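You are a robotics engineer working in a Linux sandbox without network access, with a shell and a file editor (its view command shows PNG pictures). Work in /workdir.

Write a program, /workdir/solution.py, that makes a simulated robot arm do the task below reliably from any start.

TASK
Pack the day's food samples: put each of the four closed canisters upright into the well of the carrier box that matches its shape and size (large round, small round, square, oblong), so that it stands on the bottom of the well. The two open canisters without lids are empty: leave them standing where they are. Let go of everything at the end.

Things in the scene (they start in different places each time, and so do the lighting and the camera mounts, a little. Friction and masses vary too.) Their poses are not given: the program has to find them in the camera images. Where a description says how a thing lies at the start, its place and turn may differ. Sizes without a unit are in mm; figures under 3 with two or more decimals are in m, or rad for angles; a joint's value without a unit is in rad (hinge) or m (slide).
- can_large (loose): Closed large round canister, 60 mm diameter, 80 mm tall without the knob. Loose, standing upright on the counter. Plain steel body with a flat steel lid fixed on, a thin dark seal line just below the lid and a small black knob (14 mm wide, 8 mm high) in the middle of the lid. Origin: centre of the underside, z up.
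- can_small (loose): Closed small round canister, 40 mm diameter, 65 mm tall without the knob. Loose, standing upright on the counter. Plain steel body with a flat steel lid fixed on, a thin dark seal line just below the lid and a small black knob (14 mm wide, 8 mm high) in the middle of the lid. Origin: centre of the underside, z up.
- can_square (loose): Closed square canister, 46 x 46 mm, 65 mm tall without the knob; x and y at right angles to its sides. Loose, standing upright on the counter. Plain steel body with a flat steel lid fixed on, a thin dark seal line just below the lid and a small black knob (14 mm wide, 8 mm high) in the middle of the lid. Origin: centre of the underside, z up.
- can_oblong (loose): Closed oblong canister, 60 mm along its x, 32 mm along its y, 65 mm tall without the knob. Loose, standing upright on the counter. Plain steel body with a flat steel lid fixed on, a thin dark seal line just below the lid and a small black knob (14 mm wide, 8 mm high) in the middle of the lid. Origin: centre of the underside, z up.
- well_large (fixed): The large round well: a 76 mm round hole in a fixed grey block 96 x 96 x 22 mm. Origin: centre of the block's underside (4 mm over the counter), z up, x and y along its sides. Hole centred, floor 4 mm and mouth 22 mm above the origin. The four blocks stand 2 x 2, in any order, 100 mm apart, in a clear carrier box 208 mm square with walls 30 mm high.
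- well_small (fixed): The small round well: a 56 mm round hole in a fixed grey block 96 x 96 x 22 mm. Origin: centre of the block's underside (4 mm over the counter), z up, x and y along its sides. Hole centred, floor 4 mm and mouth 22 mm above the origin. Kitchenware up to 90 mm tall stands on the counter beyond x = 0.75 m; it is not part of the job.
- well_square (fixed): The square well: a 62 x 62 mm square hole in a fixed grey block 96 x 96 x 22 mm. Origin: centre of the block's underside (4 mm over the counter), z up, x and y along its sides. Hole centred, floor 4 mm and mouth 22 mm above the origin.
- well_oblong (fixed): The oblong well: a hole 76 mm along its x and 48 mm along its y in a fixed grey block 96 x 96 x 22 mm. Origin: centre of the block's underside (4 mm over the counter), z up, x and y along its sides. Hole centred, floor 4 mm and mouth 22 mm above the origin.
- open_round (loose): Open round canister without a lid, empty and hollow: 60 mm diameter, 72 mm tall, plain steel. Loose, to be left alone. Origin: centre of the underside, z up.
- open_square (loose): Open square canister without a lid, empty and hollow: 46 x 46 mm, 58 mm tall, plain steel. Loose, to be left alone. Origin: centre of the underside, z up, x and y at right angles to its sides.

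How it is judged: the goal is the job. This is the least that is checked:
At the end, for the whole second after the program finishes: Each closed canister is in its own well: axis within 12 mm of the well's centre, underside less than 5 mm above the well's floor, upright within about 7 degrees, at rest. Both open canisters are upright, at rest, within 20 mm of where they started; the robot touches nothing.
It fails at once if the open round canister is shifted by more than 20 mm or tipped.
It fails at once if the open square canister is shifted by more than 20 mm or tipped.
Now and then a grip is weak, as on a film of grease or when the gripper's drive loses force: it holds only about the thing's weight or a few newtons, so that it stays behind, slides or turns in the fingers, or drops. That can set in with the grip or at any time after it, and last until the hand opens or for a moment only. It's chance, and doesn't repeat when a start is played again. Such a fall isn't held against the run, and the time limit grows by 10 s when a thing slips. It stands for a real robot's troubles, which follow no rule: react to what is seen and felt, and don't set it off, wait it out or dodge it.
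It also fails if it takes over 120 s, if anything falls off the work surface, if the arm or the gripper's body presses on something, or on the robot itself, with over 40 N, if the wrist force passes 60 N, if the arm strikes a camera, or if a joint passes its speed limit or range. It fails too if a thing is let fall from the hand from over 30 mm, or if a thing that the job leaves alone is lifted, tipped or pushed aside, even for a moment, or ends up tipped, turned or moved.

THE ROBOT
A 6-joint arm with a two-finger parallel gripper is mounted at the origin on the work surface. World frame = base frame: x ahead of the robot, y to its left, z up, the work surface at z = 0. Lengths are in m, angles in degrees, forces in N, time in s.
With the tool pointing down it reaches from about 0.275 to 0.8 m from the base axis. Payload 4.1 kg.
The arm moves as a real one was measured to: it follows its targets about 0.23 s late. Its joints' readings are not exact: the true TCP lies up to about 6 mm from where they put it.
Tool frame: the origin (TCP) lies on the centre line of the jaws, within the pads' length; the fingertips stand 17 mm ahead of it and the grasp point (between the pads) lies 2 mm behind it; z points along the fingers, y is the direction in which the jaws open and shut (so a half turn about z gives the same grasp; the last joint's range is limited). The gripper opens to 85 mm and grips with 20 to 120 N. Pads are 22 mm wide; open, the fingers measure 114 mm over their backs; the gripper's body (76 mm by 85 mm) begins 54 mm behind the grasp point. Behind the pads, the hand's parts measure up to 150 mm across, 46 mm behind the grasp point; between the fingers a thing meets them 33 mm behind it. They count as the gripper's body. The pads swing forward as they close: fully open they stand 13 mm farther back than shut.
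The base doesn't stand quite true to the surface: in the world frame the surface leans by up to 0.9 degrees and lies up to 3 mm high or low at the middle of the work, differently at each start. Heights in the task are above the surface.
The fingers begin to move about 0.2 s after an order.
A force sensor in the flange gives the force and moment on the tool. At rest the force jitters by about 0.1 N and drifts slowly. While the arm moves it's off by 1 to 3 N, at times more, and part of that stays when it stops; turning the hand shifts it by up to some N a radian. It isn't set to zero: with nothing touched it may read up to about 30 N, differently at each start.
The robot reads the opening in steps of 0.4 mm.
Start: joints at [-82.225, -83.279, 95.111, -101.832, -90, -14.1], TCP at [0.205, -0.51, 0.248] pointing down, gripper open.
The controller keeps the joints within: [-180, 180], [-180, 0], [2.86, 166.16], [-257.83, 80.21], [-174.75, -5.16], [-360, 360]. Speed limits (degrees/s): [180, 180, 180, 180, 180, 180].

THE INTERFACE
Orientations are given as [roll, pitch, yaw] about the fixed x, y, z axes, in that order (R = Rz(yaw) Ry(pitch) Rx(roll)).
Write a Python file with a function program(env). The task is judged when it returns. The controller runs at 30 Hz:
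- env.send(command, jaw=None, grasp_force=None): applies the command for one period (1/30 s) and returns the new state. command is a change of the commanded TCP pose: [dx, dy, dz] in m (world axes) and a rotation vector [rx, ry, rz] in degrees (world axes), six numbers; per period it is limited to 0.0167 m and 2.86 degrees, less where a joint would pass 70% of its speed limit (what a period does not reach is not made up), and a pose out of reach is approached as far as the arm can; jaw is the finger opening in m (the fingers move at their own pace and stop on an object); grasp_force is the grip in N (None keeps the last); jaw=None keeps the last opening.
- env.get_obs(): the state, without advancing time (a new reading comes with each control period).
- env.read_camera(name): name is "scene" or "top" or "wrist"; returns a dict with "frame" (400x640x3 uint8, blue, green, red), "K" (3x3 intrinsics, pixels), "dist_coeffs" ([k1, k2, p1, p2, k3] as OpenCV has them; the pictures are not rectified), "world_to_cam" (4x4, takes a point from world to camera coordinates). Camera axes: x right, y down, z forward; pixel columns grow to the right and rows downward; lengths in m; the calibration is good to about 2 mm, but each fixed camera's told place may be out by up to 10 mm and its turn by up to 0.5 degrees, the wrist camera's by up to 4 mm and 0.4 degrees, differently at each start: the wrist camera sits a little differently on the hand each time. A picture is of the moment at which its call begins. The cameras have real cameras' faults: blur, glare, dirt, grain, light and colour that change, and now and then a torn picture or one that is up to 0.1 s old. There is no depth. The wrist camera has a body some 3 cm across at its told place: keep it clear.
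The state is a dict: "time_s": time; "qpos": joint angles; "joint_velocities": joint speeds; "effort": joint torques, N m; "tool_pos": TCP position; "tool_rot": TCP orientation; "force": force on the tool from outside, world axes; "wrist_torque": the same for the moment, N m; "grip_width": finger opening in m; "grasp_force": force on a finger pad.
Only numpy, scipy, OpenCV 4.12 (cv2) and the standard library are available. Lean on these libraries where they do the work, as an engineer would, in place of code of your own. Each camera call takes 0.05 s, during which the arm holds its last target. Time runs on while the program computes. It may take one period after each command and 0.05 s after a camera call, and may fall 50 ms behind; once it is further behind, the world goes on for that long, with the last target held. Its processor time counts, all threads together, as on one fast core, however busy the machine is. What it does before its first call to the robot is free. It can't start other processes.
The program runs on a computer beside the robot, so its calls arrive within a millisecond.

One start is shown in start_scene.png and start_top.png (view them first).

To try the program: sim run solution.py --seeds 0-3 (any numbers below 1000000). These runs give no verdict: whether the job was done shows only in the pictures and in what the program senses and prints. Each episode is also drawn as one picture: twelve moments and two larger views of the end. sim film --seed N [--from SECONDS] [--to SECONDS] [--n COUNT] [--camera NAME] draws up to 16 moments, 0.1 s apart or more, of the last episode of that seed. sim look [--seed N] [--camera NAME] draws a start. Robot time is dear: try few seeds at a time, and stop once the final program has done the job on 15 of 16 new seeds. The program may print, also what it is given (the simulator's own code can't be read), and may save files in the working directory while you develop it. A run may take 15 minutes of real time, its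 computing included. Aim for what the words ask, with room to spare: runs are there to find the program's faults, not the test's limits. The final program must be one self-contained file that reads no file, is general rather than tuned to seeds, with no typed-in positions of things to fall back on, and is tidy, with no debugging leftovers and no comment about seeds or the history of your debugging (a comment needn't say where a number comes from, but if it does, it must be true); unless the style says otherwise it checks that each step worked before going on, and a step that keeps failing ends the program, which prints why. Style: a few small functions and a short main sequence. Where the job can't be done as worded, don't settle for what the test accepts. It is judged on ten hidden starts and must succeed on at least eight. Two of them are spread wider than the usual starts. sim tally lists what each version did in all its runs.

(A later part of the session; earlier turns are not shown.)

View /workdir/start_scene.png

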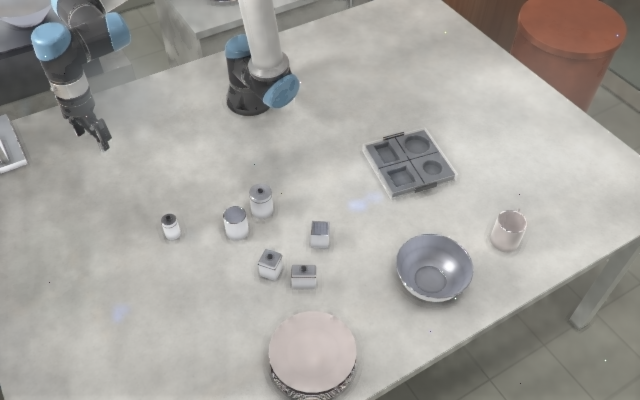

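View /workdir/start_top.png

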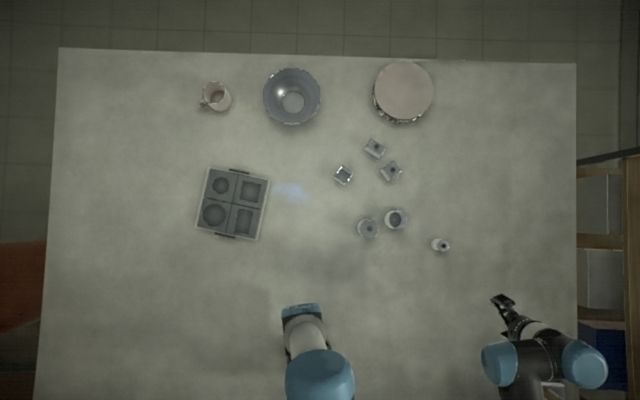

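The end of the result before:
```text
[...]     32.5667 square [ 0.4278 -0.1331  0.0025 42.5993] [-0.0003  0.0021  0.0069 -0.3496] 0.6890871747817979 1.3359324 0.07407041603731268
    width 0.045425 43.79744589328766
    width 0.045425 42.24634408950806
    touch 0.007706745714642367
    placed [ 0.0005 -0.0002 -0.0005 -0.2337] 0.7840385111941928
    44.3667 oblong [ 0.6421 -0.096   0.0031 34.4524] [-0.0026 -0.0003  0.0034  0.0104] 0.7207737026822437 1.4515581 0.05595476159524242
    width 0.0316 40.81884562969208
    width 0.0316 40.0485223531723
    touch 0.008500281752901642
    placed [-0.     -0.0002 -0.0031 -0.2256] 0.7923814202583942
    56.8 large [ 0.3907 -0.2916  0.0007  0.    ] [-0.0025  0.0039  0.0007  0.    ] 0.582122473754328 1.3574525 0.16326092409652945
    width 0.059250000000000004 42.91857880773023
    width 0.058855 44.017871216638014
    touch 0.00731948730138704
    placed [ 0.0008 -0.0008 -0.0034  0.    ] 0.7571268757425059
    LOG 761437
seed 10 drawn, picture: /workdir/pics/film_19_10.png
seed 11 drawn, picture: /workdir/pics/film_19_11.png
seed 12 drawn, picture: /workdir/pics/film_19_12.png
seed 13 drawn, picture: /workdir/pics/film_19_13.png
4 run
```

```bash
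cd /workdir/dev; mv log_144567.pkl L10.pkl; mv log_701794.pkl L11.pkl; mv log_769899.pkl L12.pkl; mv log_761437.pkl L13.pkl; python3 -c "
import cv2,numpy as np,pickle
S,l=pickle.load(open('L12.pkl','rb'));print(len(S))
I=[S[i]['frame'] for i in (12,14,15,16,17,20,21,22)]
cv2.imwrite('m.png',np.vstack([np.hstack(I[i:i+2]) for i in (0,2,4,6)]))
S,l=pickle.load(open('L11.pkl','rb'));print(len(S))
I=[S[15+6*k+i]['frame'] for k in range(4) for i in (1,2,4)]
cv2.imwrite('m2.png',np.vstack([np.hstack(I[i:i+3]) for i in (0,3,6,9)]))
"
```

View /workdir/dev/m.png

View /workdir/dev/m2.png

```text
23
39
```

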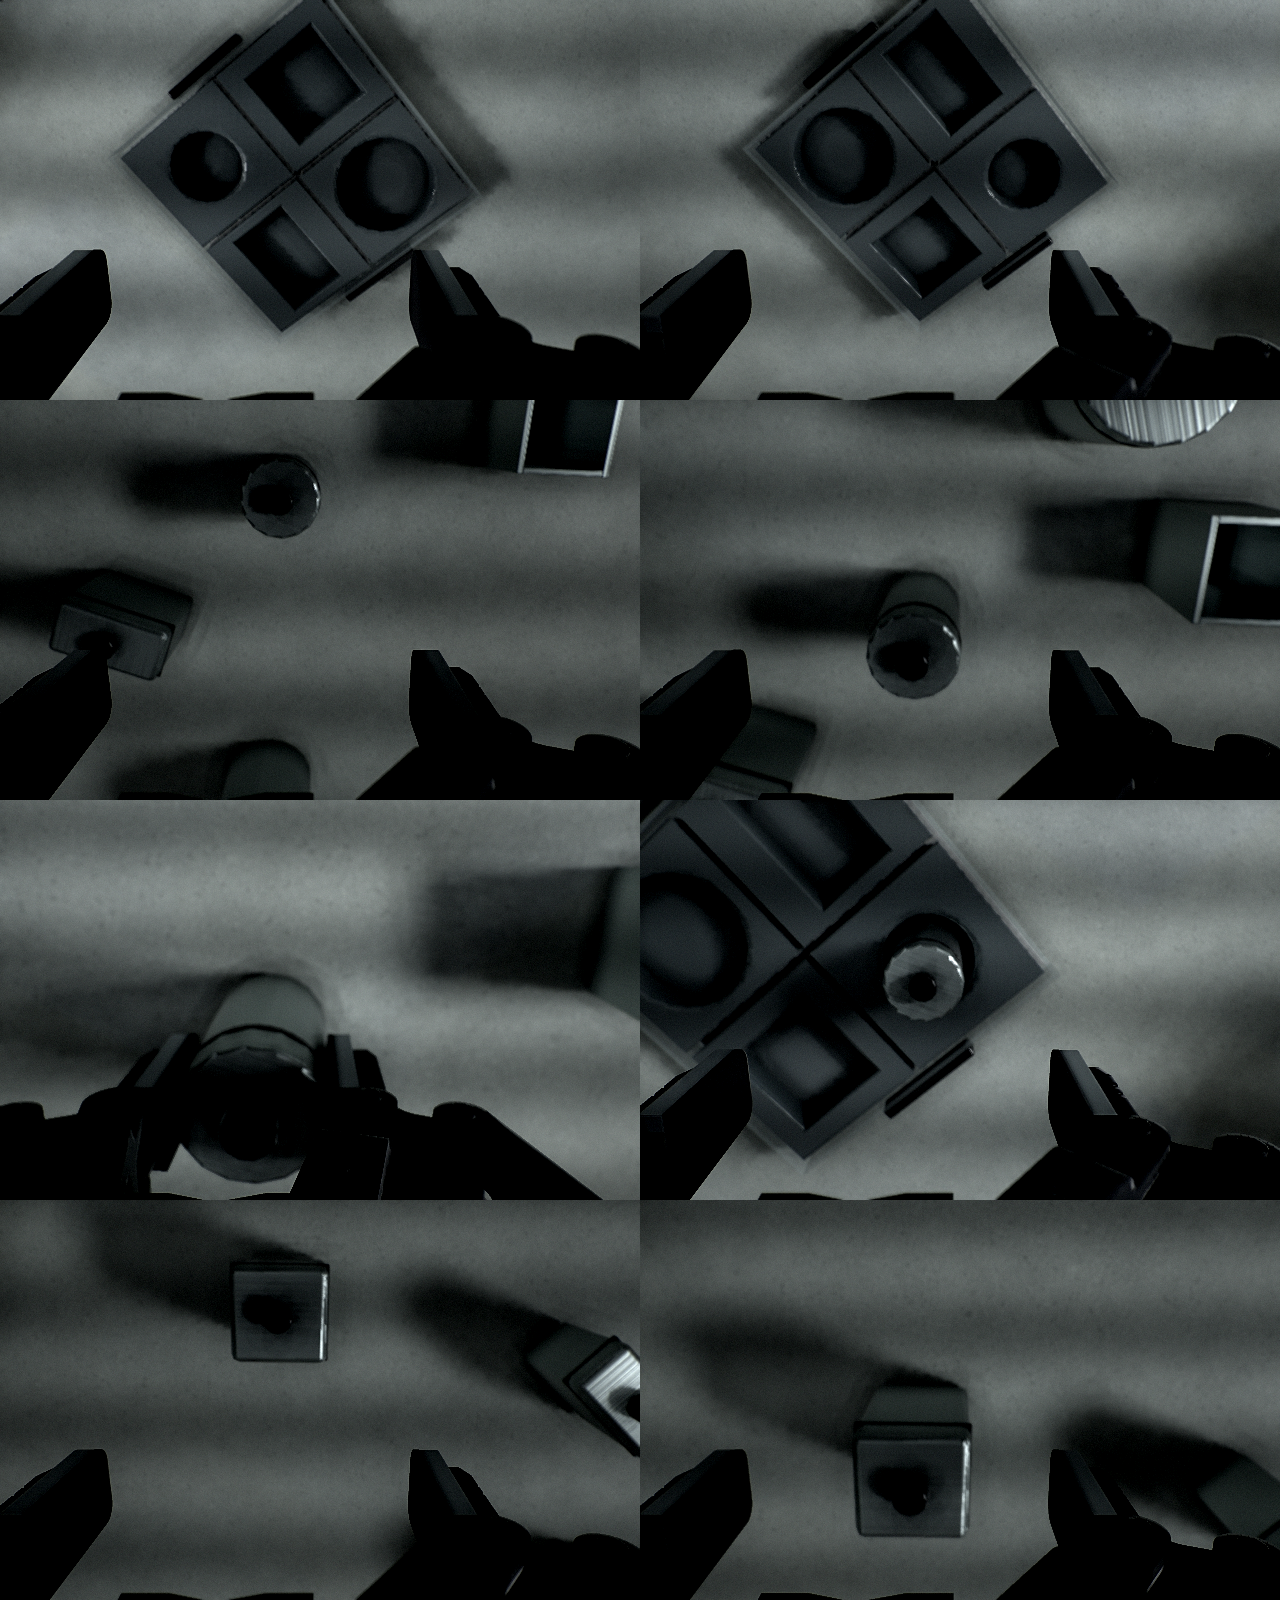

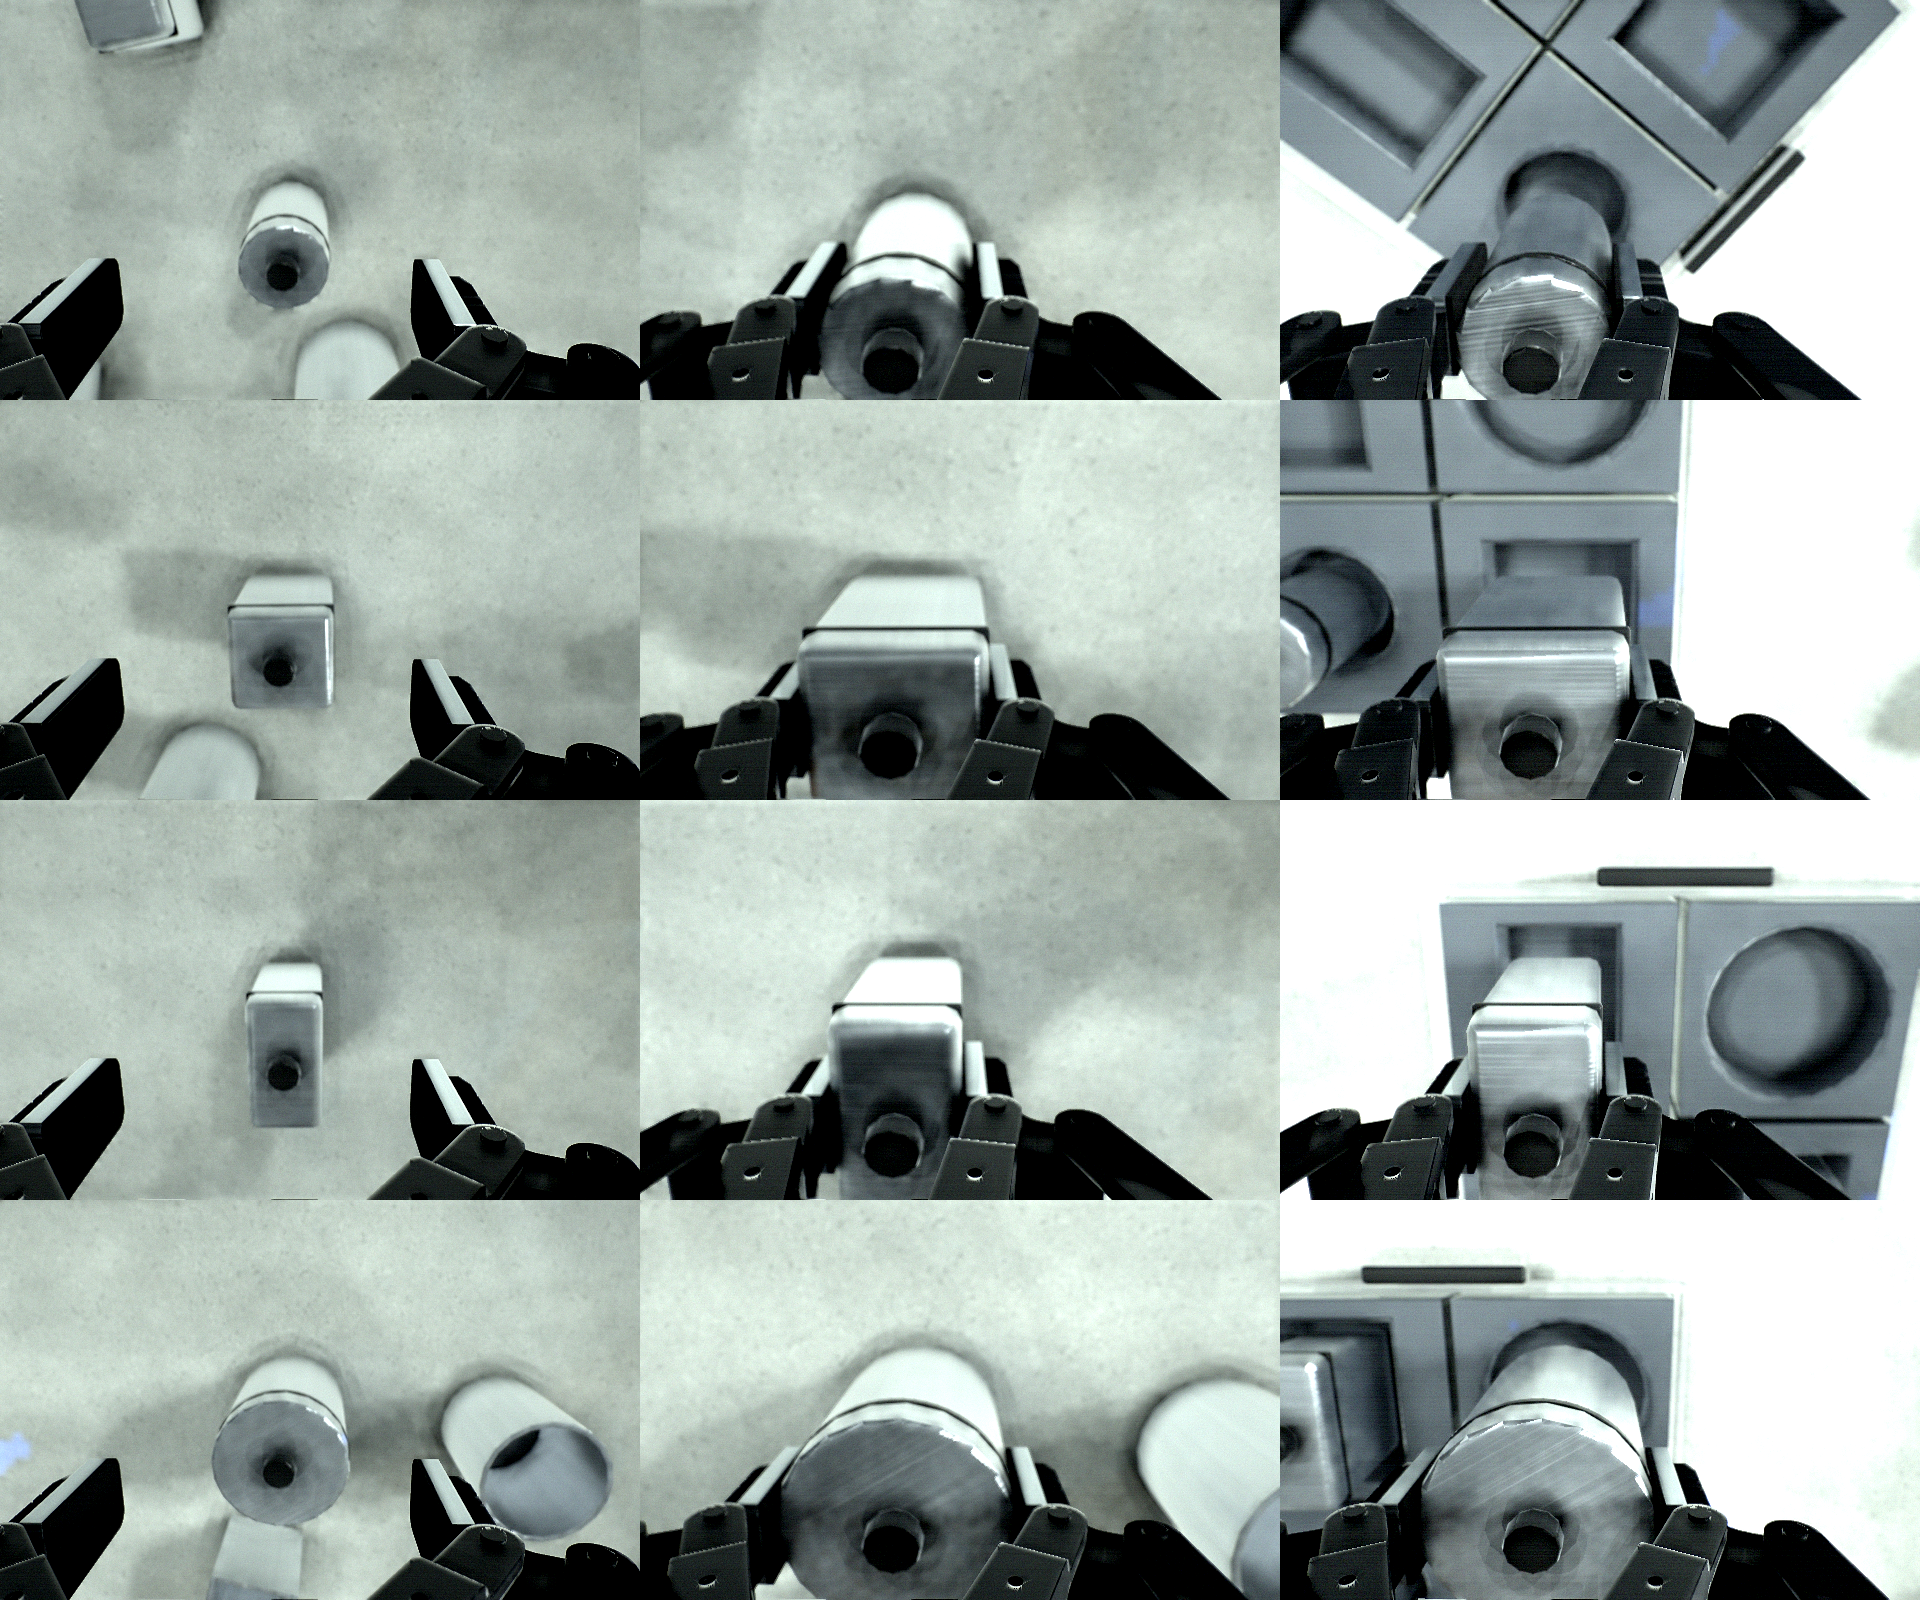

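```bash
cd /workdir/dev; cat > head.py <<'E'
"""Packs four closed canisters into the matching wells of a carrier box.

Everything is found by matching 3D outlines against the edges in wrist-camera pictures.
A pose is [x, y, z, yaw] of a thing's underside, in m and degrees. An outline model is an
array of points, their tangents and the normals of the walls they lie on (zero on top faces).
"""
from collections import namedtuple
from itertools import product

import cv2
import numpy as np
from scipy.optimize import differential_evolution, linear_sum_assignment
from scipy.spatial.distance import pdist
from scipy.spatial.transform import Rotation

Shape = namedtuple("Shape", "length width height symmetry")  # symmetry in degrees, 0 if round
CLOSED = {"small": Shape(0.040, 0.040, 0.065, 0), "square": Shape(0.046, 0.046, 0.065, 90),
          "oblong": Shape(0.060, 0.032, 0.065, 180), "large": Shape(0.060, 0.060, 0.080, 0)}
CANS = {**CLOSED, "open round": Shape(0.060, 0.060, 0.072, 0), "open square": Shape(0.046, 0.046, 0.058, 90)}
HOLES = {"small": Shape(0.056, 0.056, 0.026, 0), "square": Shape(0.062, 0.062, 0.026, 90),
         "oblong": Shape(0.076, 0.048, 0.026, 180), "large": Shape(0.076, 0.076, 0.026, 0)}
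KNOB, BLOCK = Shape(0.014, 0.014, 0.008, 0), Shape(0.096, 0.096, 0.026, 90)
CORNERS = np.array([[1, 1, 0], [-1, 1, 0], [-1, -1, 0], [1, -1, 0]])
CELLS = 0.05 * CORNERS  # block centres in the box
WELL_FLOOR = 0.008  # above the counter
SEAL_DEPTH = 0.009  # below the top of the lid
GRIP_DEPTH = 0.017  # TCP below the top of the lid
GRIP_FORCE, JAW_OPEN = 25, 0.085
UP = np.array([0.0, 0.0, 1.0])
AREA, RES = np.array([[0.16, -0.7], [0.86, 0.64]]), 0.002  # searched part of the counter, its cell size
FINGERS = [np.array([[-200, 300], [55, 232], [138, 232], [142, 335], [105, 400], [-200, 400]]),
           np.array([[390, 232], [470, 232], [550, 300], [840, 300], [840, 400], [340, 400], [390, 345]])]


class Failure(Exception):
    """A step has failed for good."""


# ---------------------------------------------------------------- outline models

def turn(angle, axis="z"):
    """Rotation matrix, or a stack of them for an array of angles."""
    return Rotation.from_rotvec(np.multiply.outer(angle, np.eye(3)["xyz".index(axis)]), degrees=True).as_matrix()


def wrap(angle, period=360):
    return (angle + period / 2) % period - period / 2


def azimuth(pos):
    return np.degrees(np.arctan2(pos[1], pos[0]))


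def outline(shape, height=None, wall=False, step=0.003):
    """The shape's contour at its top or at another height; on a wall it shows from outside only."""
    if shape.symmetry:
        corners = CORNERS * [shape.length / 2, shape.width / 2, 0]
        sides = [np.linspace(a, b, int(np.linalg.norm(b - a) / step))[1:-1]
                 for a, b in zip(corners, np.roll(corners, -1, 0))]
        points, tangents = np.vstack(sides), np.vstack([np.sign(np.gradient(s, axis=0)) for s in sides])
    else:
        rays = turn(np.linspace(0, 360, int(np.pi * shape.width / step), endpoint=False))
        points, tangents = rays[:, :, 0] * shape.width / 2, rays[:, :, 1]
    return np.stack([points + UP * (shape.height if height is None else height), tangents,
                     np.cross(tangents, UP) * wall])


def placed(model, pose):
    moved = model @ turn(pose[3]).T
    moved[0] += pose[:3]
    return moved


def top_model(name):
    """The rim, and the knob if there is a lid."""
    shape = CANS[name]
    knob = [outline(KNOB, shape.height + KNOB.height, step=0.0015)] if name in CLOSED else []
    return np.hstack([outline(shape)] + knob)


def can_model(name):
    """The top, the foot, and the seal line if there is a lid."""
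    shape = CANS[name]
    heights = [0, shape.height - SEAL_DEPTH] if name in CLOSED else [0]
    return np.hstack([top_model(name)] + [outline(shape, h, wall=True) for h in heights])


def blocks_model():
    return np.hstack([placed(outline(BLOCK, step=0.006), [*cell, 0]) for cell in CELLS])


# ---------------------------------------------------------------- vision

def edge_field(gray, floor):
    """Gradient with its angle doubled, so that polarity drops out, and its size squashed below 1."""
    gx, gy = (cv2.Sobel(gray, cv2.CV_32F, *order, scale=0.125) for order in ((1, 0), (0, 1)))
    size = cv2.magnitude(gx, gy) + 1e-6
    scale = 1 / (size * (size + floor))
    return cv2.merge([(gx * gx - gy * gy) * scale, 2 * gx * gy * scale])


def edge_along(tangents):
    """What edge_field gives on sharp edges with these directions."""
    tx, ty = tangents[:, 0], tangents[:, 1]
    return np.c_[ty * ty - tx * tx, -2 * tx * ty] / (tx * tx + ty * ty + 1e-12)[:, None]


class View:
    """A wrist picture with the fingers masked out."""

    def __init__(self, shot, opening):
        self.K, self.pose = shot["K"], np.array(shot["world_to_cam"][:3])
        self.centre = -self.pose[:, 3] @ self.pose[:, :3]
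        gray = cv2.undistort(cv2.cvtColor(shot["frame"], cv2.COLOR_BGR2GRAY), self.K, shot["dist_coeffs"])
        self.gray = cv2.GaussianBlur(np.log(gray.astype(np.float32) + 12), (0, 0), 1.2)
        self.free = np.zeros_like(self.gray)
        self.free[4:-4, 4:-4] = 1
        inward = [int(1700 * (JAW_OPEN - opening)), 0]
        for finger in (FINGERS[0] + inward, FINGERS[1] - inward):
            cv2.fillPoly(self.free, [finger.astype(np.int32)], 0)
        self.floor = 6 * float(np.median(np.abs(np.diff(self.gray[:230:4], axis=1)))) + 0.01
        self.edges = edge_field(self.gray, self.floor) * self.free[..., None]

    def pixels(self, points, shift=0):
        rays = (points @ self.pose[:, :3].T + (self.pose[:, 3] + shift)) @ self.K.T
        return rays[..., :2] / rays[..., 2:]

    def sample(self, image, points, shift=0):
        pixels = self.pixels(points, shift).astype(np.float32)
        values = cv2.remap(image, pixels.reshape(-1, *pixels.shape[-2:]), None, cv2.INTER_LINEAR)
        return values.reshape(points.shape[:-1] + image.shape[2:])


def agreement(views, model):
    """A function that scores, up to 1, how well moved copies of the model's points lie on edges."""
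    points, tangents, normals = model
    terms, count = [], 1e-9
    for view in views:
        seen = view.sample(view.free, points) * (np.sum(normals * (view.centre - points), axis=1) >= 0)
        if seen.mean() > 0.25:
            wanted = edge_along(view.pixels(points + 1e-3 * tangents) - view.pixels(points))
            terms.append((view, seen > 0.5, wanted[seen > 0.5]))
            count += seen.sum()

    def score(moved, shift=0):
        return sum((np.einsum("npc,pc->n", view.sample(view.edges, moved[:, seen], shift), wanted)
                    for view, seen, wanted in terms), np.zeros(len(moved))) / count
    return score


def maximise(score, start, spread):
    """Best parameters within start +- spread, and their score; score takes one set per row."""
    best = differential_evolution(lambda u: -score(start + u.T * spread), [(-1, 1)] * len(start), "randtobest1bin",
                                  maxiter=40, tol=0.005, polish=False, vectorized=True, updating="deferred", rng=0)
    return start + best.x * spread, -best.fun


def fit(views, model, pose, spread):
    """Refines a pose. Two further entries, if given, are a sideways error of the camera mount."""
    agree = agreement(views, placed(model, pose))

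    def score(p):
        shift = np.c_[p[:, 4:], 0 * p[:, 0]][:, None] if len(pose) > 4 else 0
        return agree(model[0] @ turn(-p[:, 3]) + p[:, None, :3], shift)
    return maximise(score, np.array(pose), spread)


def fit_can(views, name, pose, reach=0.008, rise=0.014):
    return fit(views, can_model(name), pose, [reach, reach, rise, 8 * bool(CANS[name].symmetry)])


def knob_contrast(views, name, pose):
    """How much darker the middle of the canister's top is than the ring around it."""
    ring, middle = outline(KNOB, 0, step=0.002)[0], pose[:3] + UP * (CANS[name].height + 0.006)
    found = [np.percentile(v.sample(v.gray, middle + 1.8 * ring), 40) - np.median(v.sample(v.gray, middle + 0.5 * ring))
             for v in views if v.sample(v.free, middle + 1.8 * ring).min() > 0.5]
    return np.median(found) if found else 0.0


def plane_edges(views, z):
    """Edge map of AREA on which the views agree about edges at height z only."""
    size = tuple(np.rint((AREA[1] - AREA[0]) / RES).astype(int))
    plane = np.array([[RES, 0, AREA[0, 0]], [0, RES, AREA[0, 1]], [0, 0, z], [0, 0, 1]])
    total, seen = np.zeros((*size[::-1], 2), np.float32), np.full(size[::-1], 0.5, np.float32)
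    for view in views:
        gray, free = (cv2.warpPerspective(image, view.K @ view.pose @ plane, size,
                                          flags=cv2.INTER_LINEAR | cv2.WARP_INVERSE_MAP)
                      for image in (view.gray, view.free))
        free = cv2.erode(free, None)
        total += edge_field(gray, view.floor) * cv2.merge([free, free])
        seen += free
    return cv2.GaussianBlur(total / seen[..., None], (0, 0), 0.7)


def search(edges, model, yaws, count, allowed):
    """The best few rough poses of a flat model on an edge map, among the places that allowed(xy) accepts."""
    half = int(np.linalg.norm(model[0, :, :2], axis=1).max() / RES) + 2
    scores = []
    for yaw in yaws:
        points, tangents, _ = placed(model, [0, 0, 0, yaw])
        col, row = np.rint(points[:, :2] / RES + half).astype(int).T
        kernel = np.zeros((2 * half + 1, 2 * half + 1, 2), np.float32)
        np.add.at(kernel, (row, col), edge_along(tangents))
        scores.append(cv2.matchTemplate(edges, kernel, cv2.TM_CCORR))
    places = AREA[0] + RES * (np.indices(scores[0].shape[::-1]).T + half)
    best, poses = np.max(scores, 0) * allowed(places), []
    for _ in range(count):
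        row, col = np.unravel_index(best.argmax(), best.shape)
        poses.append(np.r_[places[row, col], 0, yaws[np.argmax([s[row, col] for s in scores])]])
        best[np.linalg.norm(places - places[row, col], axis=-1) < 0.04] = 0
    return poses


def over_box(xy, box, margin=0.0):
    return np.abs((xy - box[:2]) @ turn(box[3])[:2, :2]).max(axis=-1) < 0.104 + margin


def find_box(views):
    rough, = search(plane_edges(views, BLOCK.height), blocks_model(), range(0, 90, 3), 1, lambda xy: True)
    box, score = fit(views, blocks_model(), rough, [0.008, 0.008, 0.014, 3])
    if score < 0.35:
        raise Failure("the carrier box is not to be seen")
    return box


def find_cans(views, box):
    """The best set of six separate canisters; knobs tell the closed ones from the open ones."""
    options = []
    for name, shape in CANS.items():
        rough = search(plane_edges(views, shape.height), top_model(name), range(0, shape.symmetry or 1, 8), 4,
                       lambda xy: (xy[..., 0] < 0.77) & ~over_box(xy, box))
        fits = [fit_can(views, name, pose) for pose in rough]
        knob = 0.3 if name in CLOSED else -0.3
        options.append([(pose, score + knob * np.clip(knob_contrast(views, name, pose), 0, 0.6))
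                        for pose, score in fits])
    separate = [c for c in product(*options) if pdist([pose[:2] for pose, _ in c]).min() > 0.05]
    best = max(separate, key=lambda c: sum(score for _, score in c), default=None)
    if best is None or min(score for _, score in best) < 0.25:
        raise Failure("not all six canisters are to be seen")
    return {name: pose for name, (pose, _) in zip(CANS, best)}
E
cat > t2.py <<'E'
import head,pickle,time
from head import *
cv2.setNumThreads(1)
np.set_printoptions(precision=4,suppress=True,linewidth=150)
shift={10:[-.0025,.0008,0],11:[.0027,.0017,0],12:[0,-.0016,0],13:[.0036,-.0023,0]}
for s in range(10,14):
    S,l=pickle.load(open(f'L{s}.pkl','rb'));t=time.process_time()
    V=[View(x,x['obs']['grip_width']) for x in S]
    for v in V: v.pose[:,3]+=shift[s]
    b=find_box(V[:12]); C=find_cans(V[:12],b); print(s,b,time.process_time()-t)
    for k,n in enumerate(CANS):
        print(' ',n,C[n],round(fit_can(V[:12],n,C[n],0,0)[1],2),knob_contrast(V[:12],n,C[n]))
        vs=V[15+6*k:17+6*k]
        if k<4 and vs:
            for sd in (.007,.008,.009,.010,.011):
                head.SEAL_DEPTH=sd; p,sc=fit_can(vs,n,C[n]); print('      ',sd,p,round(sc,3),knob_contrast(vs,n,p))
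            head.SEAL_DEPTH=.009
E
OMP_NUM_THREADS=1 python3 t2.py
```

```text
Traceback (most recent call last):
TypeError: maximise.<locals>.<lambda>() takes 1 positional argument but 15 were given

The above exception was the direct cause of the following exception:

Traceback (most recent call last):
TypeError: The map-like callable must be of the form f(func, iterable)

The above exception was the direct cause of the following exception:

Traceback (most recent call last):
  File "/workdir/dev/t2.py", line 10, in <module>
    b=find_box(V[:12]); C=find_cans(V[:12],b); print(s,b,time.process_time()-t)
  File "/workdir/dev/head.py", line 220, in find_box
    box, score = fit(views, blocks_model(), rough, [0.008, 0.008, 0.014, 3])
                 ~~~^^^^^^^^^^^^^^^^^^^^^^^^^^^^^^^^^^^^^^^^^^^^^^^^^^^^^^^^
  File "/workdir/dev/head.py", line 165, in fit
    return maximise(score, np.array(pose), spread)
  File "/workdir/dev/head.py", line 153, in maximise
    best = differential_evolution(lambda u: -score(start + u.T * spread), [(-1, 1)] * len(start), "randtobest1bin",
RuntimeError: The map-like callable must be of the form f(func, iterable), returning a sequence of numbers the same length as 'iterable'
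```

```bash
cd /workdir/dev; python3 - <<'E'
s=open('head.py').read()
s=s.replace('''len(start), "randtobest1bin",
                                  maxiter=40, tol=0.005, polish=False, vectorized=True, updating="deferred", rng=0)''','''len(start),
                                  strategy="randtobest1bin", popsize=25, maxiter=40, tol=0.005, polish=False,
                                  vectorized=True, updating="deferred", rng=0)''')
open('head.py','w').write(s)
E
OMP_NUM_THREADS=1 python3 t2.py
```

```text
10 [ 0.5052  0.1697  0.0062 70.1229] 9.875706747
  small [ 0.5102 -0.2062  0.0009  0.    ] 0.58 1.6562803
       0.007 [ 0.5087 -0.2083  0.0029  0.    ] 0.614 1.3781796
       0.008 [ 0.5088 -0.2074  0.0004  0.    ] 0.608 1.3777261
       0.009 [ 0.5087 -0.2084  0.0017  0.    ] 0.606 1.3705488
       0.01 [ 0.5086 -0.2083  0.0019  0.    ] 0.619 1.377462
       0.011 [ 0.5086 -0.2083  0.0026  0.    ] 0.628 1.3898177
  square [ 0.3311 -0.3779 -0.0049 48.5522] 0.5 1.6141922
       0.007 [ 0.3313 -0.3778 -0.0022 50.0984] 0.61 1.5083569
       0.008 [ 0.3313 -0.3777 -0.0022 50.0245] 0.61 1.5134718
       0.009 [ 0.3313 -0.3778 -0.0022 50.0191] 0.607 1.5039257
       0.01 [ 0.3312 -0.3779  0.0005 50.5962] 0.607 1.5285285
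       0.011 [ 0.3312 -0.3779  0.0006 50.4903] 0.607 1.5275825
  oblong [ 0.5867 -0.0836 -0.0041 70.3144] 0.56 1.4103723
       0.007 [ 0.586  -0.0813 -0.0028 72.3703] 0.602 1.2401768
       0.008 [ 0.5861 -0.0811 -0.003  72.3524] 0.599 1.2444011
       0.009 [ 0.5856 -0.0824 -0.0007 72.4979] 0.602 1.2471699
       0.01 [ 0.5856 -0.0824 -0.0008 72.4133] 0.605 1.2461721
       0.011 [ 0.586  -0.0816 -0.0027 72.3109] 0.604 1.2433407
  large [ 0.4796 -0.3387 -0.0036  0.    ] 0.53 1.6535903
       0.007 [ 0.479  -0.3386  0.0012  0.    ] 0.623 1.6291127
       0.008 [ 0.479  -0.3386  0.0017  0.    ] 0.615 1.6274475
       0.009 [ 0.4795 -0.3388  0.0007  0.    ] 0.61 1.6143448
       0.01 [ 0.4792 -0.3387  0.0006  0.    ] 0.624 1.6243128
       0.011 [ 0.4792 -0.3387  0.0006  0.    ] 0.631 1.625783
  open round [ 0.4385 -0.1187 -0.0017  0.    ] 0.6 0.03690076
  open square [ 0.6207 -0.3846 -0.011  76.3724] 0.63 0.3684107
11 [ 0.6212  0.1667  0.0003 62.8462] 10.414448050999999
  small [ 0.4543 -0.3155 -0.0051  0.    ] 0.49 1.8436186
       0.007 [ 0.4536 -0.3094 -0.0062  0.    ] 0.585 1.9435691
       0.008 [ 0.4536 -0.3094 -0.006   0.    ] 0.588 1.9430225
       0.009 [ 0.4536 -0.3094 -0.0057  0.    ] 0.587 1.9571033
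       0.01 [ 0.4536 -0.3093 -0.0056  0.    ] 0.585 1.9611996
       0.011 [ 0.4536 -0.3092 -0.0056  0.    ] 0.576 1.9580263
  square [ 0.5775 -0.1822 -0.0072 -0.899 ] 0.51 1.4477334
       0.007 [ 0.572  -0.1793 -0.0068 -0.709 ] 0.559 1.9133443
       0.008 [ 0.572  -0.1793 -0.0066 -0.5609] 0.558 1.9218707
       0.009 [ 0.572  -0.1794 -0.0061 -0.7109] 0.553 1.93099
       0.01 [ 0.5723 -0.1794 -0.0067 -1.1249] 0.543 1.9002434
       0.011 [ 0.5721 -0.1793 -0.0069 -1.126 ] 0.556 1.9149034
  oblong [  0.5375  -0.4223  -0.002  111.7509] 0.51 1.7756323
       0.007 [  0.5352  -0.4204  -0.0016 112.5835] 0.578 1.8730592
       0.008 [  0.535   -0.42    -0.0022 112.7073] 0.574 1.8670641
       0.009 [  0.5352  -0.4206  -0.0015 112.3631] 0.577 1.8771658
       0.01 [  0.5356  -0.4177  -0.0044 109.2592] 0.572 1.8361228
       0.011 [  0.5352  -0.4204  -0.0015 112.5139] 0.591 1.872294
  large [ 0.4779 -0.1294 -0.0025  0.    ] 0.54 1.582694
       0.007 [ 0.4753 -0.1264 -0.0033  0.    ] 0.575 1.6982598
       0.008 [ 0.4752 -0.1263 -0.0034  0.    ] 0.57 1.6946353
       0.009 [ 0.4752 -0.1263 -0.0033  0.    ] 0.56 1.7098657
       0.01 [ 0.4755 -0.1266 -0.0041  0.    ] 0.544 1.7202464
       0.011 [ 0.4755 -0.1265 -0.0036  0.    ] 0.561 1.7065481
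  open round [ 0.4045 -0.2264 -0.0063  0.    ] 0.55 0.0059313774
  open square [ 0.3995 -0.0593 -0.0078 44.2902] 0.61 -0.11529589
12 [ 0.4757  0.3018  0.0081 71.7542] 9.546475624999996
  small [ 0.5161 -0.3115  0.008   0.    ] 0.53 1.1994271
       0.007 [ 0.5168 -0.3114  0.0078  0.    ] 0.51 0.79420483
       0.008 [ 0.5169 -0.3131  0.01    0.    ] 0.508 0.8448249
       0.009 [ 0.5169 -0.3131  0.0103  0.    ] 0.515 0.8721274
       0.01 [ 0.5169 -0.313   0.0101  0.    ] 0.518 0.8713281
       0.011 [ 0.517  -0.3131  0.0105  0.    ] 0.519 0.8687668
  square [ 0.6993 -0.0848  0.0057 52.8047] 0.58 1.3542156
       0.007 [ 0.6983 -0.0821 -0.0063 52.5347] 0.515 0.69778955
       0.008 [ 0.6987 -0.0823  0.0039 52.5133] 0.523 0.77560854
       0.009 [ 0.6987 -0.0822  0.0037 52.4457] 0.521 0.76502895
       0.01 [ 0.7001 -0.0847  0.0085 53.1036] 0.525 0.9297483
       0.011 [ 0.7001 -0.0846  0.0087 52.9788] 0.528 0.9290285
  oblong [ 0.5612 -0.1997  0.0041 11.4449] 0.56 1.1839209
  large [ 0.4996 -0.4545  0.0031  0.    ] 0.55 0.8015846
  open round [ 0.4251 -0.1218  0.0029  0.    ] 0.53 -1.5497208e-06
  open square [ 0.4115 -0.41    0.0099 26.8171] 0.64 -2.5987625e-05
13 [ 0.5693  0.2527  0.0066 76.0549] 10.683952752000003
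  small [ 0.4415 -0.0311  0.0021  0.    ] 0.6 1.9297824
       0.007 [ 0.44   -0.0327  0.0073  0.    ] 0.664 2.0454547
       0.008 [ 0.4398 -0.0328  0.005   0.    ] 0.68 1.990083
       0.009 [ 0.4398 -0.0328  0.0053  0.    ] 0.689 1.983552
       0.01 [ 0.4398 -0.0328  0.0055  0.    ] 0.692 1.9818687
       0.011 [ 0.4398 -0.0328  0.0056  0.    ] 0.692 1.9799572
  square [ 0.4294 -0.132   0.     42.2679] 0.59 1.9234501
       0.007 [ 0.428  -0.1334  0.003  42.7679] 0.729 2.0131874
       0.008 [ 0.428  -0.1332  0.0031 42.5823] 0.732 2.0133429
       0.009 [ 0.4276 -0.1331  0.0036 42.9922] 0.74 2.0268557
       0.01 [ 0.4276 -0.1331  0.0043 42.7446] 0.742 2.0128179
       0.011 [ 0.4276 -0.1331  0.0042 42.8606] 0.742 2.0114155
  oblong [ 0.6449 -0.0959 -0.001  34.4807] 0.65 1.9729705
       0.007 [ 0.642  -0.096   0.0031 33.9899] 0.76 1.9942596
       0.008 [ 0.642  -0.0961  0.0033 33.9406] 0.756 1.9922868
       0.009 [ 0.6421 -0.096   0.0028 33.9197] 0.755 1.9950109
       0.01 [ 0.6421 -0.096   0.0027 34.0694] 0.764 1.9963336
       0.011 [ 0.642  -0.096   0.003  34.0067] 0.768 1.994597
  large [ 0.3917 -0.2948  0.0007  0.    ] 0.55 1.4485214
       0.007 [ 0.3918 -0.2925  0.0035  0.    ] 0.625 1.9030455
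       0.008 [ 0.3928 -0.2924  0.004   0.    ] 0.623 1.9276925
       0.009 [ 0.3927 -0.2924  0.0042  0.    ] 0.632 1.9320962
       0.01 [ 0.3926 -0.2924  0.0041  0.    ] 0.635 1.9316554
       0.011 [ 0.3926 -0.2925  0.0041  0.    ] 0.635 1.9306617
  open round [ 0.5879 -0.3444  0.0052  0.    ] 0.64 0.27654564
  open square [ 0.6634 -0.2274  0.0056 30.5366] 0.66 -0.34370446
```

```bash
cd /workdir/dev; cat > t3.py <<'E'
import head,pickle,time
from head import *
cv2.setNumThreads(1)
np.set_printoptions(precision=3,suppress=True,linewidth=190)
shift={10:[-.0025,.0008,0],11:[.0027,.0017,0],12:[0,-.0016,0],13:[.0036,-.0023,0]}
head.SEAL_DEPTH=.010
ims=[]
for s,k,p in [(12,1,[0.6993,-0.0848,0.0057,52.8]),(12,0,[.5161,-.3115,.008,0]),(10,2,[0.5867,-0.0836,-0.001,72]),(11,1,[0.5735,-0.180,-0.005,-0.899])]:
    S,l=pickle.load(open(f'L{s}.pkl','rb')); n=list(CANS)[k]
    V=[View(x,x['obs']['grip_width']) for x in S[15+6*k:17+6*k]]
    for v in V: v.pose[:,3]+=shift[s]
    for mult in (1,3,8):
        for v in V: v.edges=edge_field(v.gray,v.floor*mult)*v.free[...,None]
        r=np.array([fit_can(V,n,np.r_[p[:2],p[2]+dz,p[3]],rise=0)[1] for dz in np.arange(-12,13,2)*1e-3]); print(s,n,mult,V[0].floor,r/r.max(),r.max())
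    q,_=fit_can(V,n,np.array(p)); print(q); row=[]
    for v in V:
        g=cv2.normalize(v.gray,None,0,255,cv2.NORM_MINMAX).astype(np.uint8); g=cv2.cvtColor(cv2.resize(g,None,fx=3,fy=3),8)
        P,T,N=placed(can_model(n),q); uv=v.pixels(P[(N*(v.centre-P)).sum(1)>=0])*3+1
        for u in uv: cv2.circle(g,tuple(np.rint(u).astype(int)),1,(0,0,255),-1)
        row.append(cv2.getRectSubPix(g,(480,480),tuple(uv.mean(0))))
    ims.append(np.hstack(row))
cv2.imwrite('m.png',np.vstack([np.hstack(ims[:2]),np.hstack(ims[2:])]))
E
OMP_NUM_THREADS=1 python3 t3.py
```

View /workdir/dev/m.png

```text
12 square 1 0.049361953735351564 [0.925 0.928 0.92  0.917 0.919 0.975 0.984 1.    0.969 0.965 0.855 0.773 0.724] 0.5223143152381904
12 square 3 0.049361953735351564 [0.944 0.919 0.897 0.907 0.935 1.    0.993 0.973 0.923 0.927 0.806 0.757 0.709] 0.3644896567587138
12 square 8 0.049361953735351564 [0.932 0.892 0.867 0.888 0.929 1.    0.984 0.927 0.889 0.88  0.754 0.728 0.682] 0.22185222127504037
[ 0.698 -0.082  0.005 53.496]
12 small 1 0.04667259216308594 [0.8   0.809 0.813 0.841 0.855 0.937 0.959 1.    0.984 0.908 0.807 0.777 0.727] 0.5179208026054786
12 small 3 0.04667259216308594 [0.79  0.805 0.811 0.835 0.846 0.929 0.946 1.    0.977 0.89  0.796 0.761 0.719] 0.36088167183917214
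12 small 8 0.04667259216308594 [0.784 0.804 0.811 0.832 0.842 0.916 0.938 1.    0.976 0.885 0.789 0.761 0.717] 0.21081255697164353
[ 0.517 -0.313  0.01   0.   ]
10 oblong 1 0.03090120315551758 [0.946 0.96  0.979 0.98  0.974 0.993 1.    0.983 0.919 0.848 0.78  0.73  0.685] 0.6047421782026545
10 oblong 3 0.03090120315551758 [0.906 0.93  0.954 0.957 0.967 0.989 1.    0.973 0.899 0.819 0.734 0.677 0.636] 0.4406952671616466
10 oblong 8 0.03090120315551758 [0.872 0.906 0.935 0.946 0.962 0.988 1.    0.966 0.888 0.8   0.707 0.647 0.609] 0.2751036583299054
[ 0.586 -0.082 -0.001 72.552]
11 square 1 0.030848274230957033 [0.854 0.872 0.918 0.951 0.971 1.    0.999 0.961 0.91  0.861 0.834 0.793 0.778] 0.5417272361192549
11 square 3 0.030848274230957033 [0.805 0.828 0.868 0.915 0.95  0.992 1.    0.964 0.915 0.853 0.791 0.775 0.755] 0.3673228904914536
11 square 8 0.030848274230957033 [0.777 0.806 0.836 0.876 0.925 0.979 1.    0.967 0.923 0.846 0.775 0.758 0.735] 0.21771574735679805
[ 0.572 -0.179 -0.005 -0.614]
```

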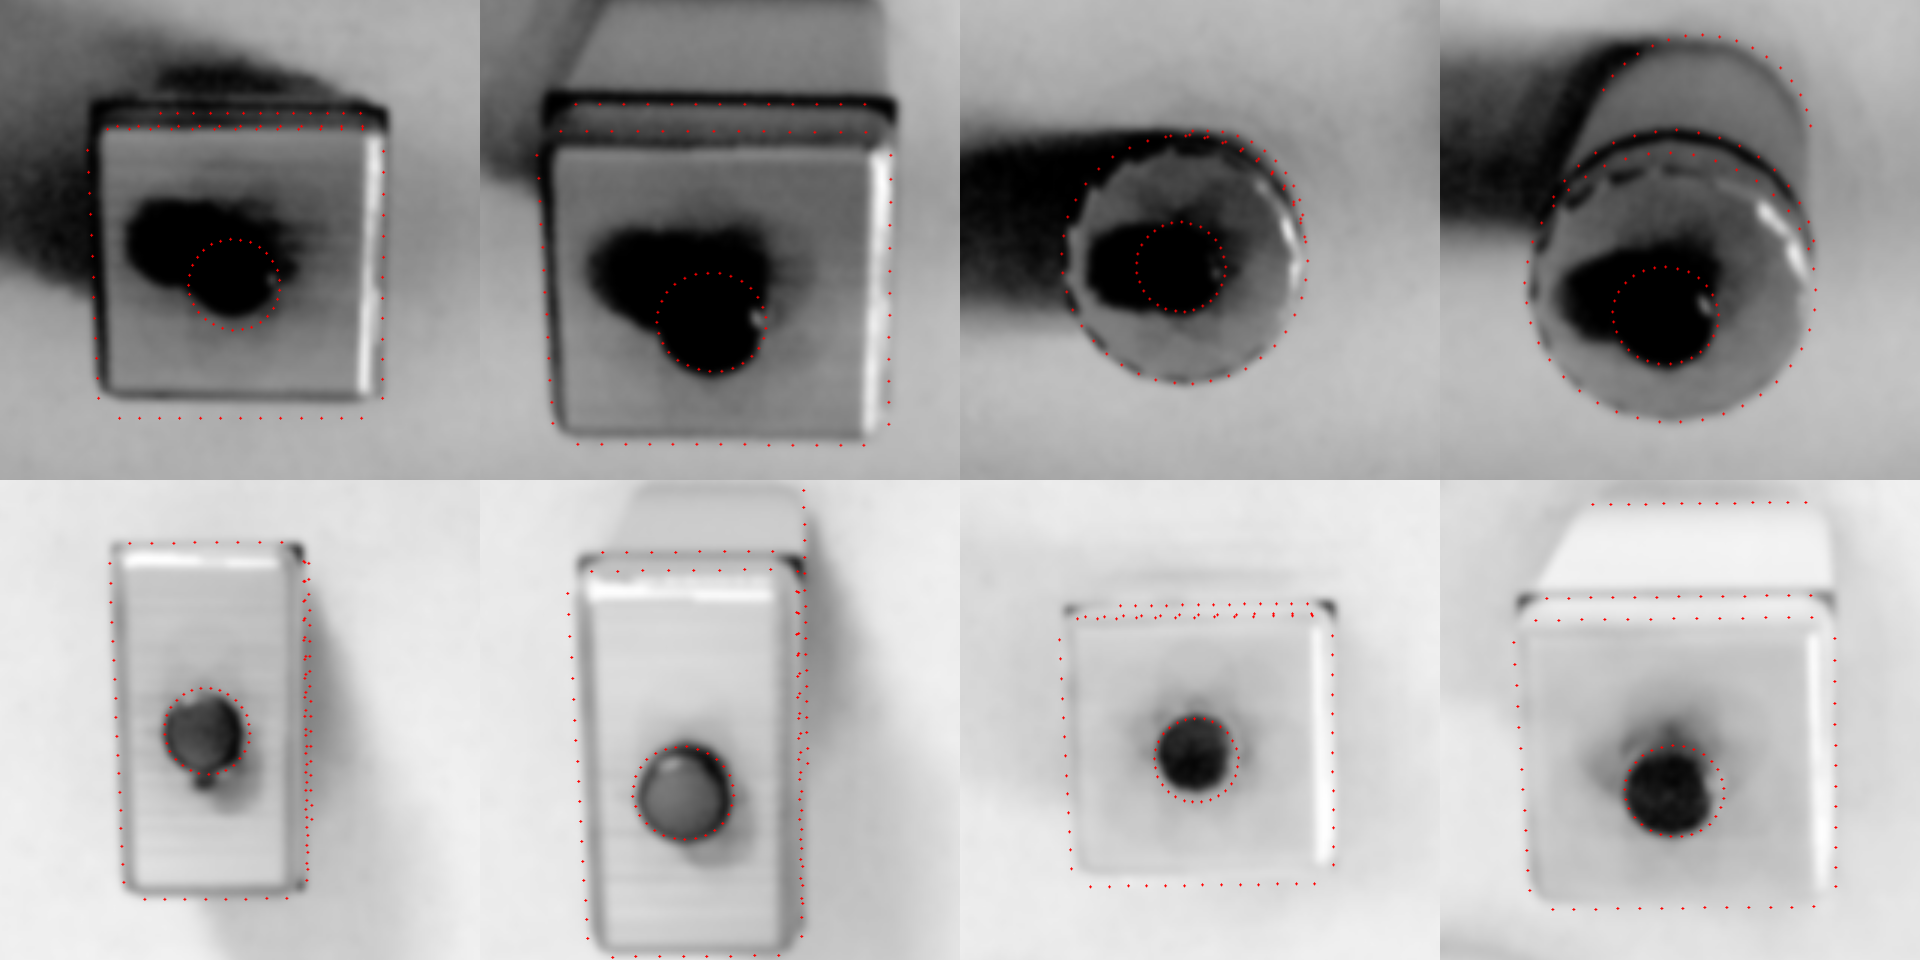

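```bash
cd /workdir/dev; cat > t4.py <<'E'
import head,pickle,time
from head import *
from multiprocessing import Pool
cv2.setNumThreads(1)
np.set_printoptions(precision=4,suppress=True,linewidth=190)
shift={10:[-.0025,.0008,0],11:[.0027,.0017,0],12:[0,-.0016,0],13:[.0036,-.0023,0]}
P={10:[[.5087,-.2084,.002,0],[.3313,-.3778,0,50],[.5856,-.0824,0,72.5],[.4795,-.3388,0,0]],11:[[.4536,-.3094,-.005,0],[.572,-.1794,-.005,-.7],[.5352,-.4206,-.002,112.4],[.4752,-.1263,-.003,0]],12:[[.5169,-.3131,.008,0],[.6987,-.0822,.004,52.5]],13:[[.4398,-.0328,.005,0],[.4276,-.1331,.0036,43],[.6421,-.096,.003,34],[.3927,-.2924,.004,0]]}
D=[]
for s in P:
    S,l=pickle.load(open(f'L{s}.pkl','rb'))
    for k,p in enumerate(P[s]):
        V=[View(x,x['obs']['grip_width']) for x in S[15+6*k:17+6*k]]
        for v in V: v.pose[:,3]+=shift[s]; v.edges=edge_field(v.gray,v.floor*2)*v.free[...,None]
        D.append((list(CANS)[k],V,np.array(p)))
def ev(a):
    ins,drop,seal,kd=a;o=[]
    for n,V,p in D:
        sh=CANS[n]; r=sh._replace(length=sh.length-ins,width=sh.width-ins)
        m=np.hstack([outline(r,sh.height-drop),outline(KNOB._replace(width=kd),sh.height+.007,step=.0015),outline(sh,sh.height-seal,True),outline(r,drop,True)])
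        q,sc=fit(V,m,p,[.005,.005,.01,4*bool(sh.symmetry)]);o.append((sc,(q[2]-p[2])*1e3))
    o=np.array(o);return a,o[:,0].mean(),o[:,1].mean(),o[:,1].std()
with Pool(4) as p:
    for r in sorted(p.map(ev,list(product([0,.001,.002],[0,.0015,.003],[.009,.011],[.014,.013]))),key=lambda r:-r[1]): print(r[0],np.round(r[1:],3))
E
OMP_NUM_THREADS=1 python3 t4.py
```

```text
(0.001, 0.0015, 0.009, 0.013) [0.53  3.569 1.287]
(0.001, 0.0015, 0.011, 0.013) [0.528 3.466 1.068]
(0, 0.003, 0.009, 0.013) [0.528 3.371 1.712]
(0, 0.003, 0.011, 0.013) [0.527 2.533 2.774]
(0.001, 0.003, 0.009, 0.013) [0.526 4.682 1.187]
(0.001, 0, 0.011, 0.013) [0.525 2.142 2.008]
(0.001, 0, 0.011, 0.014) [0.524 2.039 1.122]
(0.001, 0.003, 0.011, 0.013) [0.522 4.71  1.272]
(0, 0.0015, 0.011, 0.013) [0.521 1.68  2.451]
(0.001, 0, 0.009, 0.013) [0.519 2.066 1.015]
(0, 0.0015, 0.009, 0.013) [0.519 1.129 2.848]
(0.001, 0.0015, 0.011, 0.014) [0.518 2.912 0.945]
(0, 0.0015, 0.011, 0.014) [0.518 1.72  1.263]
(0.001, 0.0015, 0.009, 0.014) [0.518 2.846 1.357]
(0, 0.003, 0.011, 0.014) [0.516 2.054 2.808]
(0, 0.003, 0.009, 0.014) [0.515 2.732 1.786]
(0.001, 0, 0.009, 0.014) [0.515 1.609 0.982]
(0.002, 0, 0.011, 0.013) [0.514 2.839 2.32 ]
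(0.002, 0.0015, 0.011, 0.013) [0.513 5.265 1.022]
(0, 0.0015, 0.009, 0.014) [0.513 0.552 2.453]
(0.001, 0.003, 0.009, 0.014) [0.511 4.315 1.387]
(0.002, 0.0015, 0.009, 0.013) [0.51  4.05  2.161]
(0.002, 0, 0.009, 0.013) [0.51  3.422 1.334]
(0, 0, 0.011, 0.014) [0.51  0.397 1.011]
(0.002, 0, 0.011, 0.014) [0.509 2.779 2.643]
(0, 0, 0.011, 0.013) [0.509 0.477 2.611]
(0.001, 0.003, 0.011, 0.014) [0.507 4.01  1.294]
(0, 0, 0.009, 0.014) [ 0.505 -0.045  1.232]
(0, 0, 0.009, 0.013) [ 0.504 -0.746  3.206]
(0.002, 0.003, 0.011, 0.013) [0.501 5.296 2.154]
(0.002, 0, 0.009, 0.014) [0.501 2.686 2.209]
(0.002, 0.003, 0.009, 0.013) [0.501 5.553 1.987]
(0.002, 0.0015, 0.011, 0.014) [0.499 4.42  2.346]
(0.002, 0.0015, 0.009, 0.014) [0.496 3.804 1.827]
(0.002, 0.003, 0.009, 0.014) [0.485 4.657 1.891]
(0.002, 0.003, 0.011, 0.014) [0.485 4.995 2.359]
```

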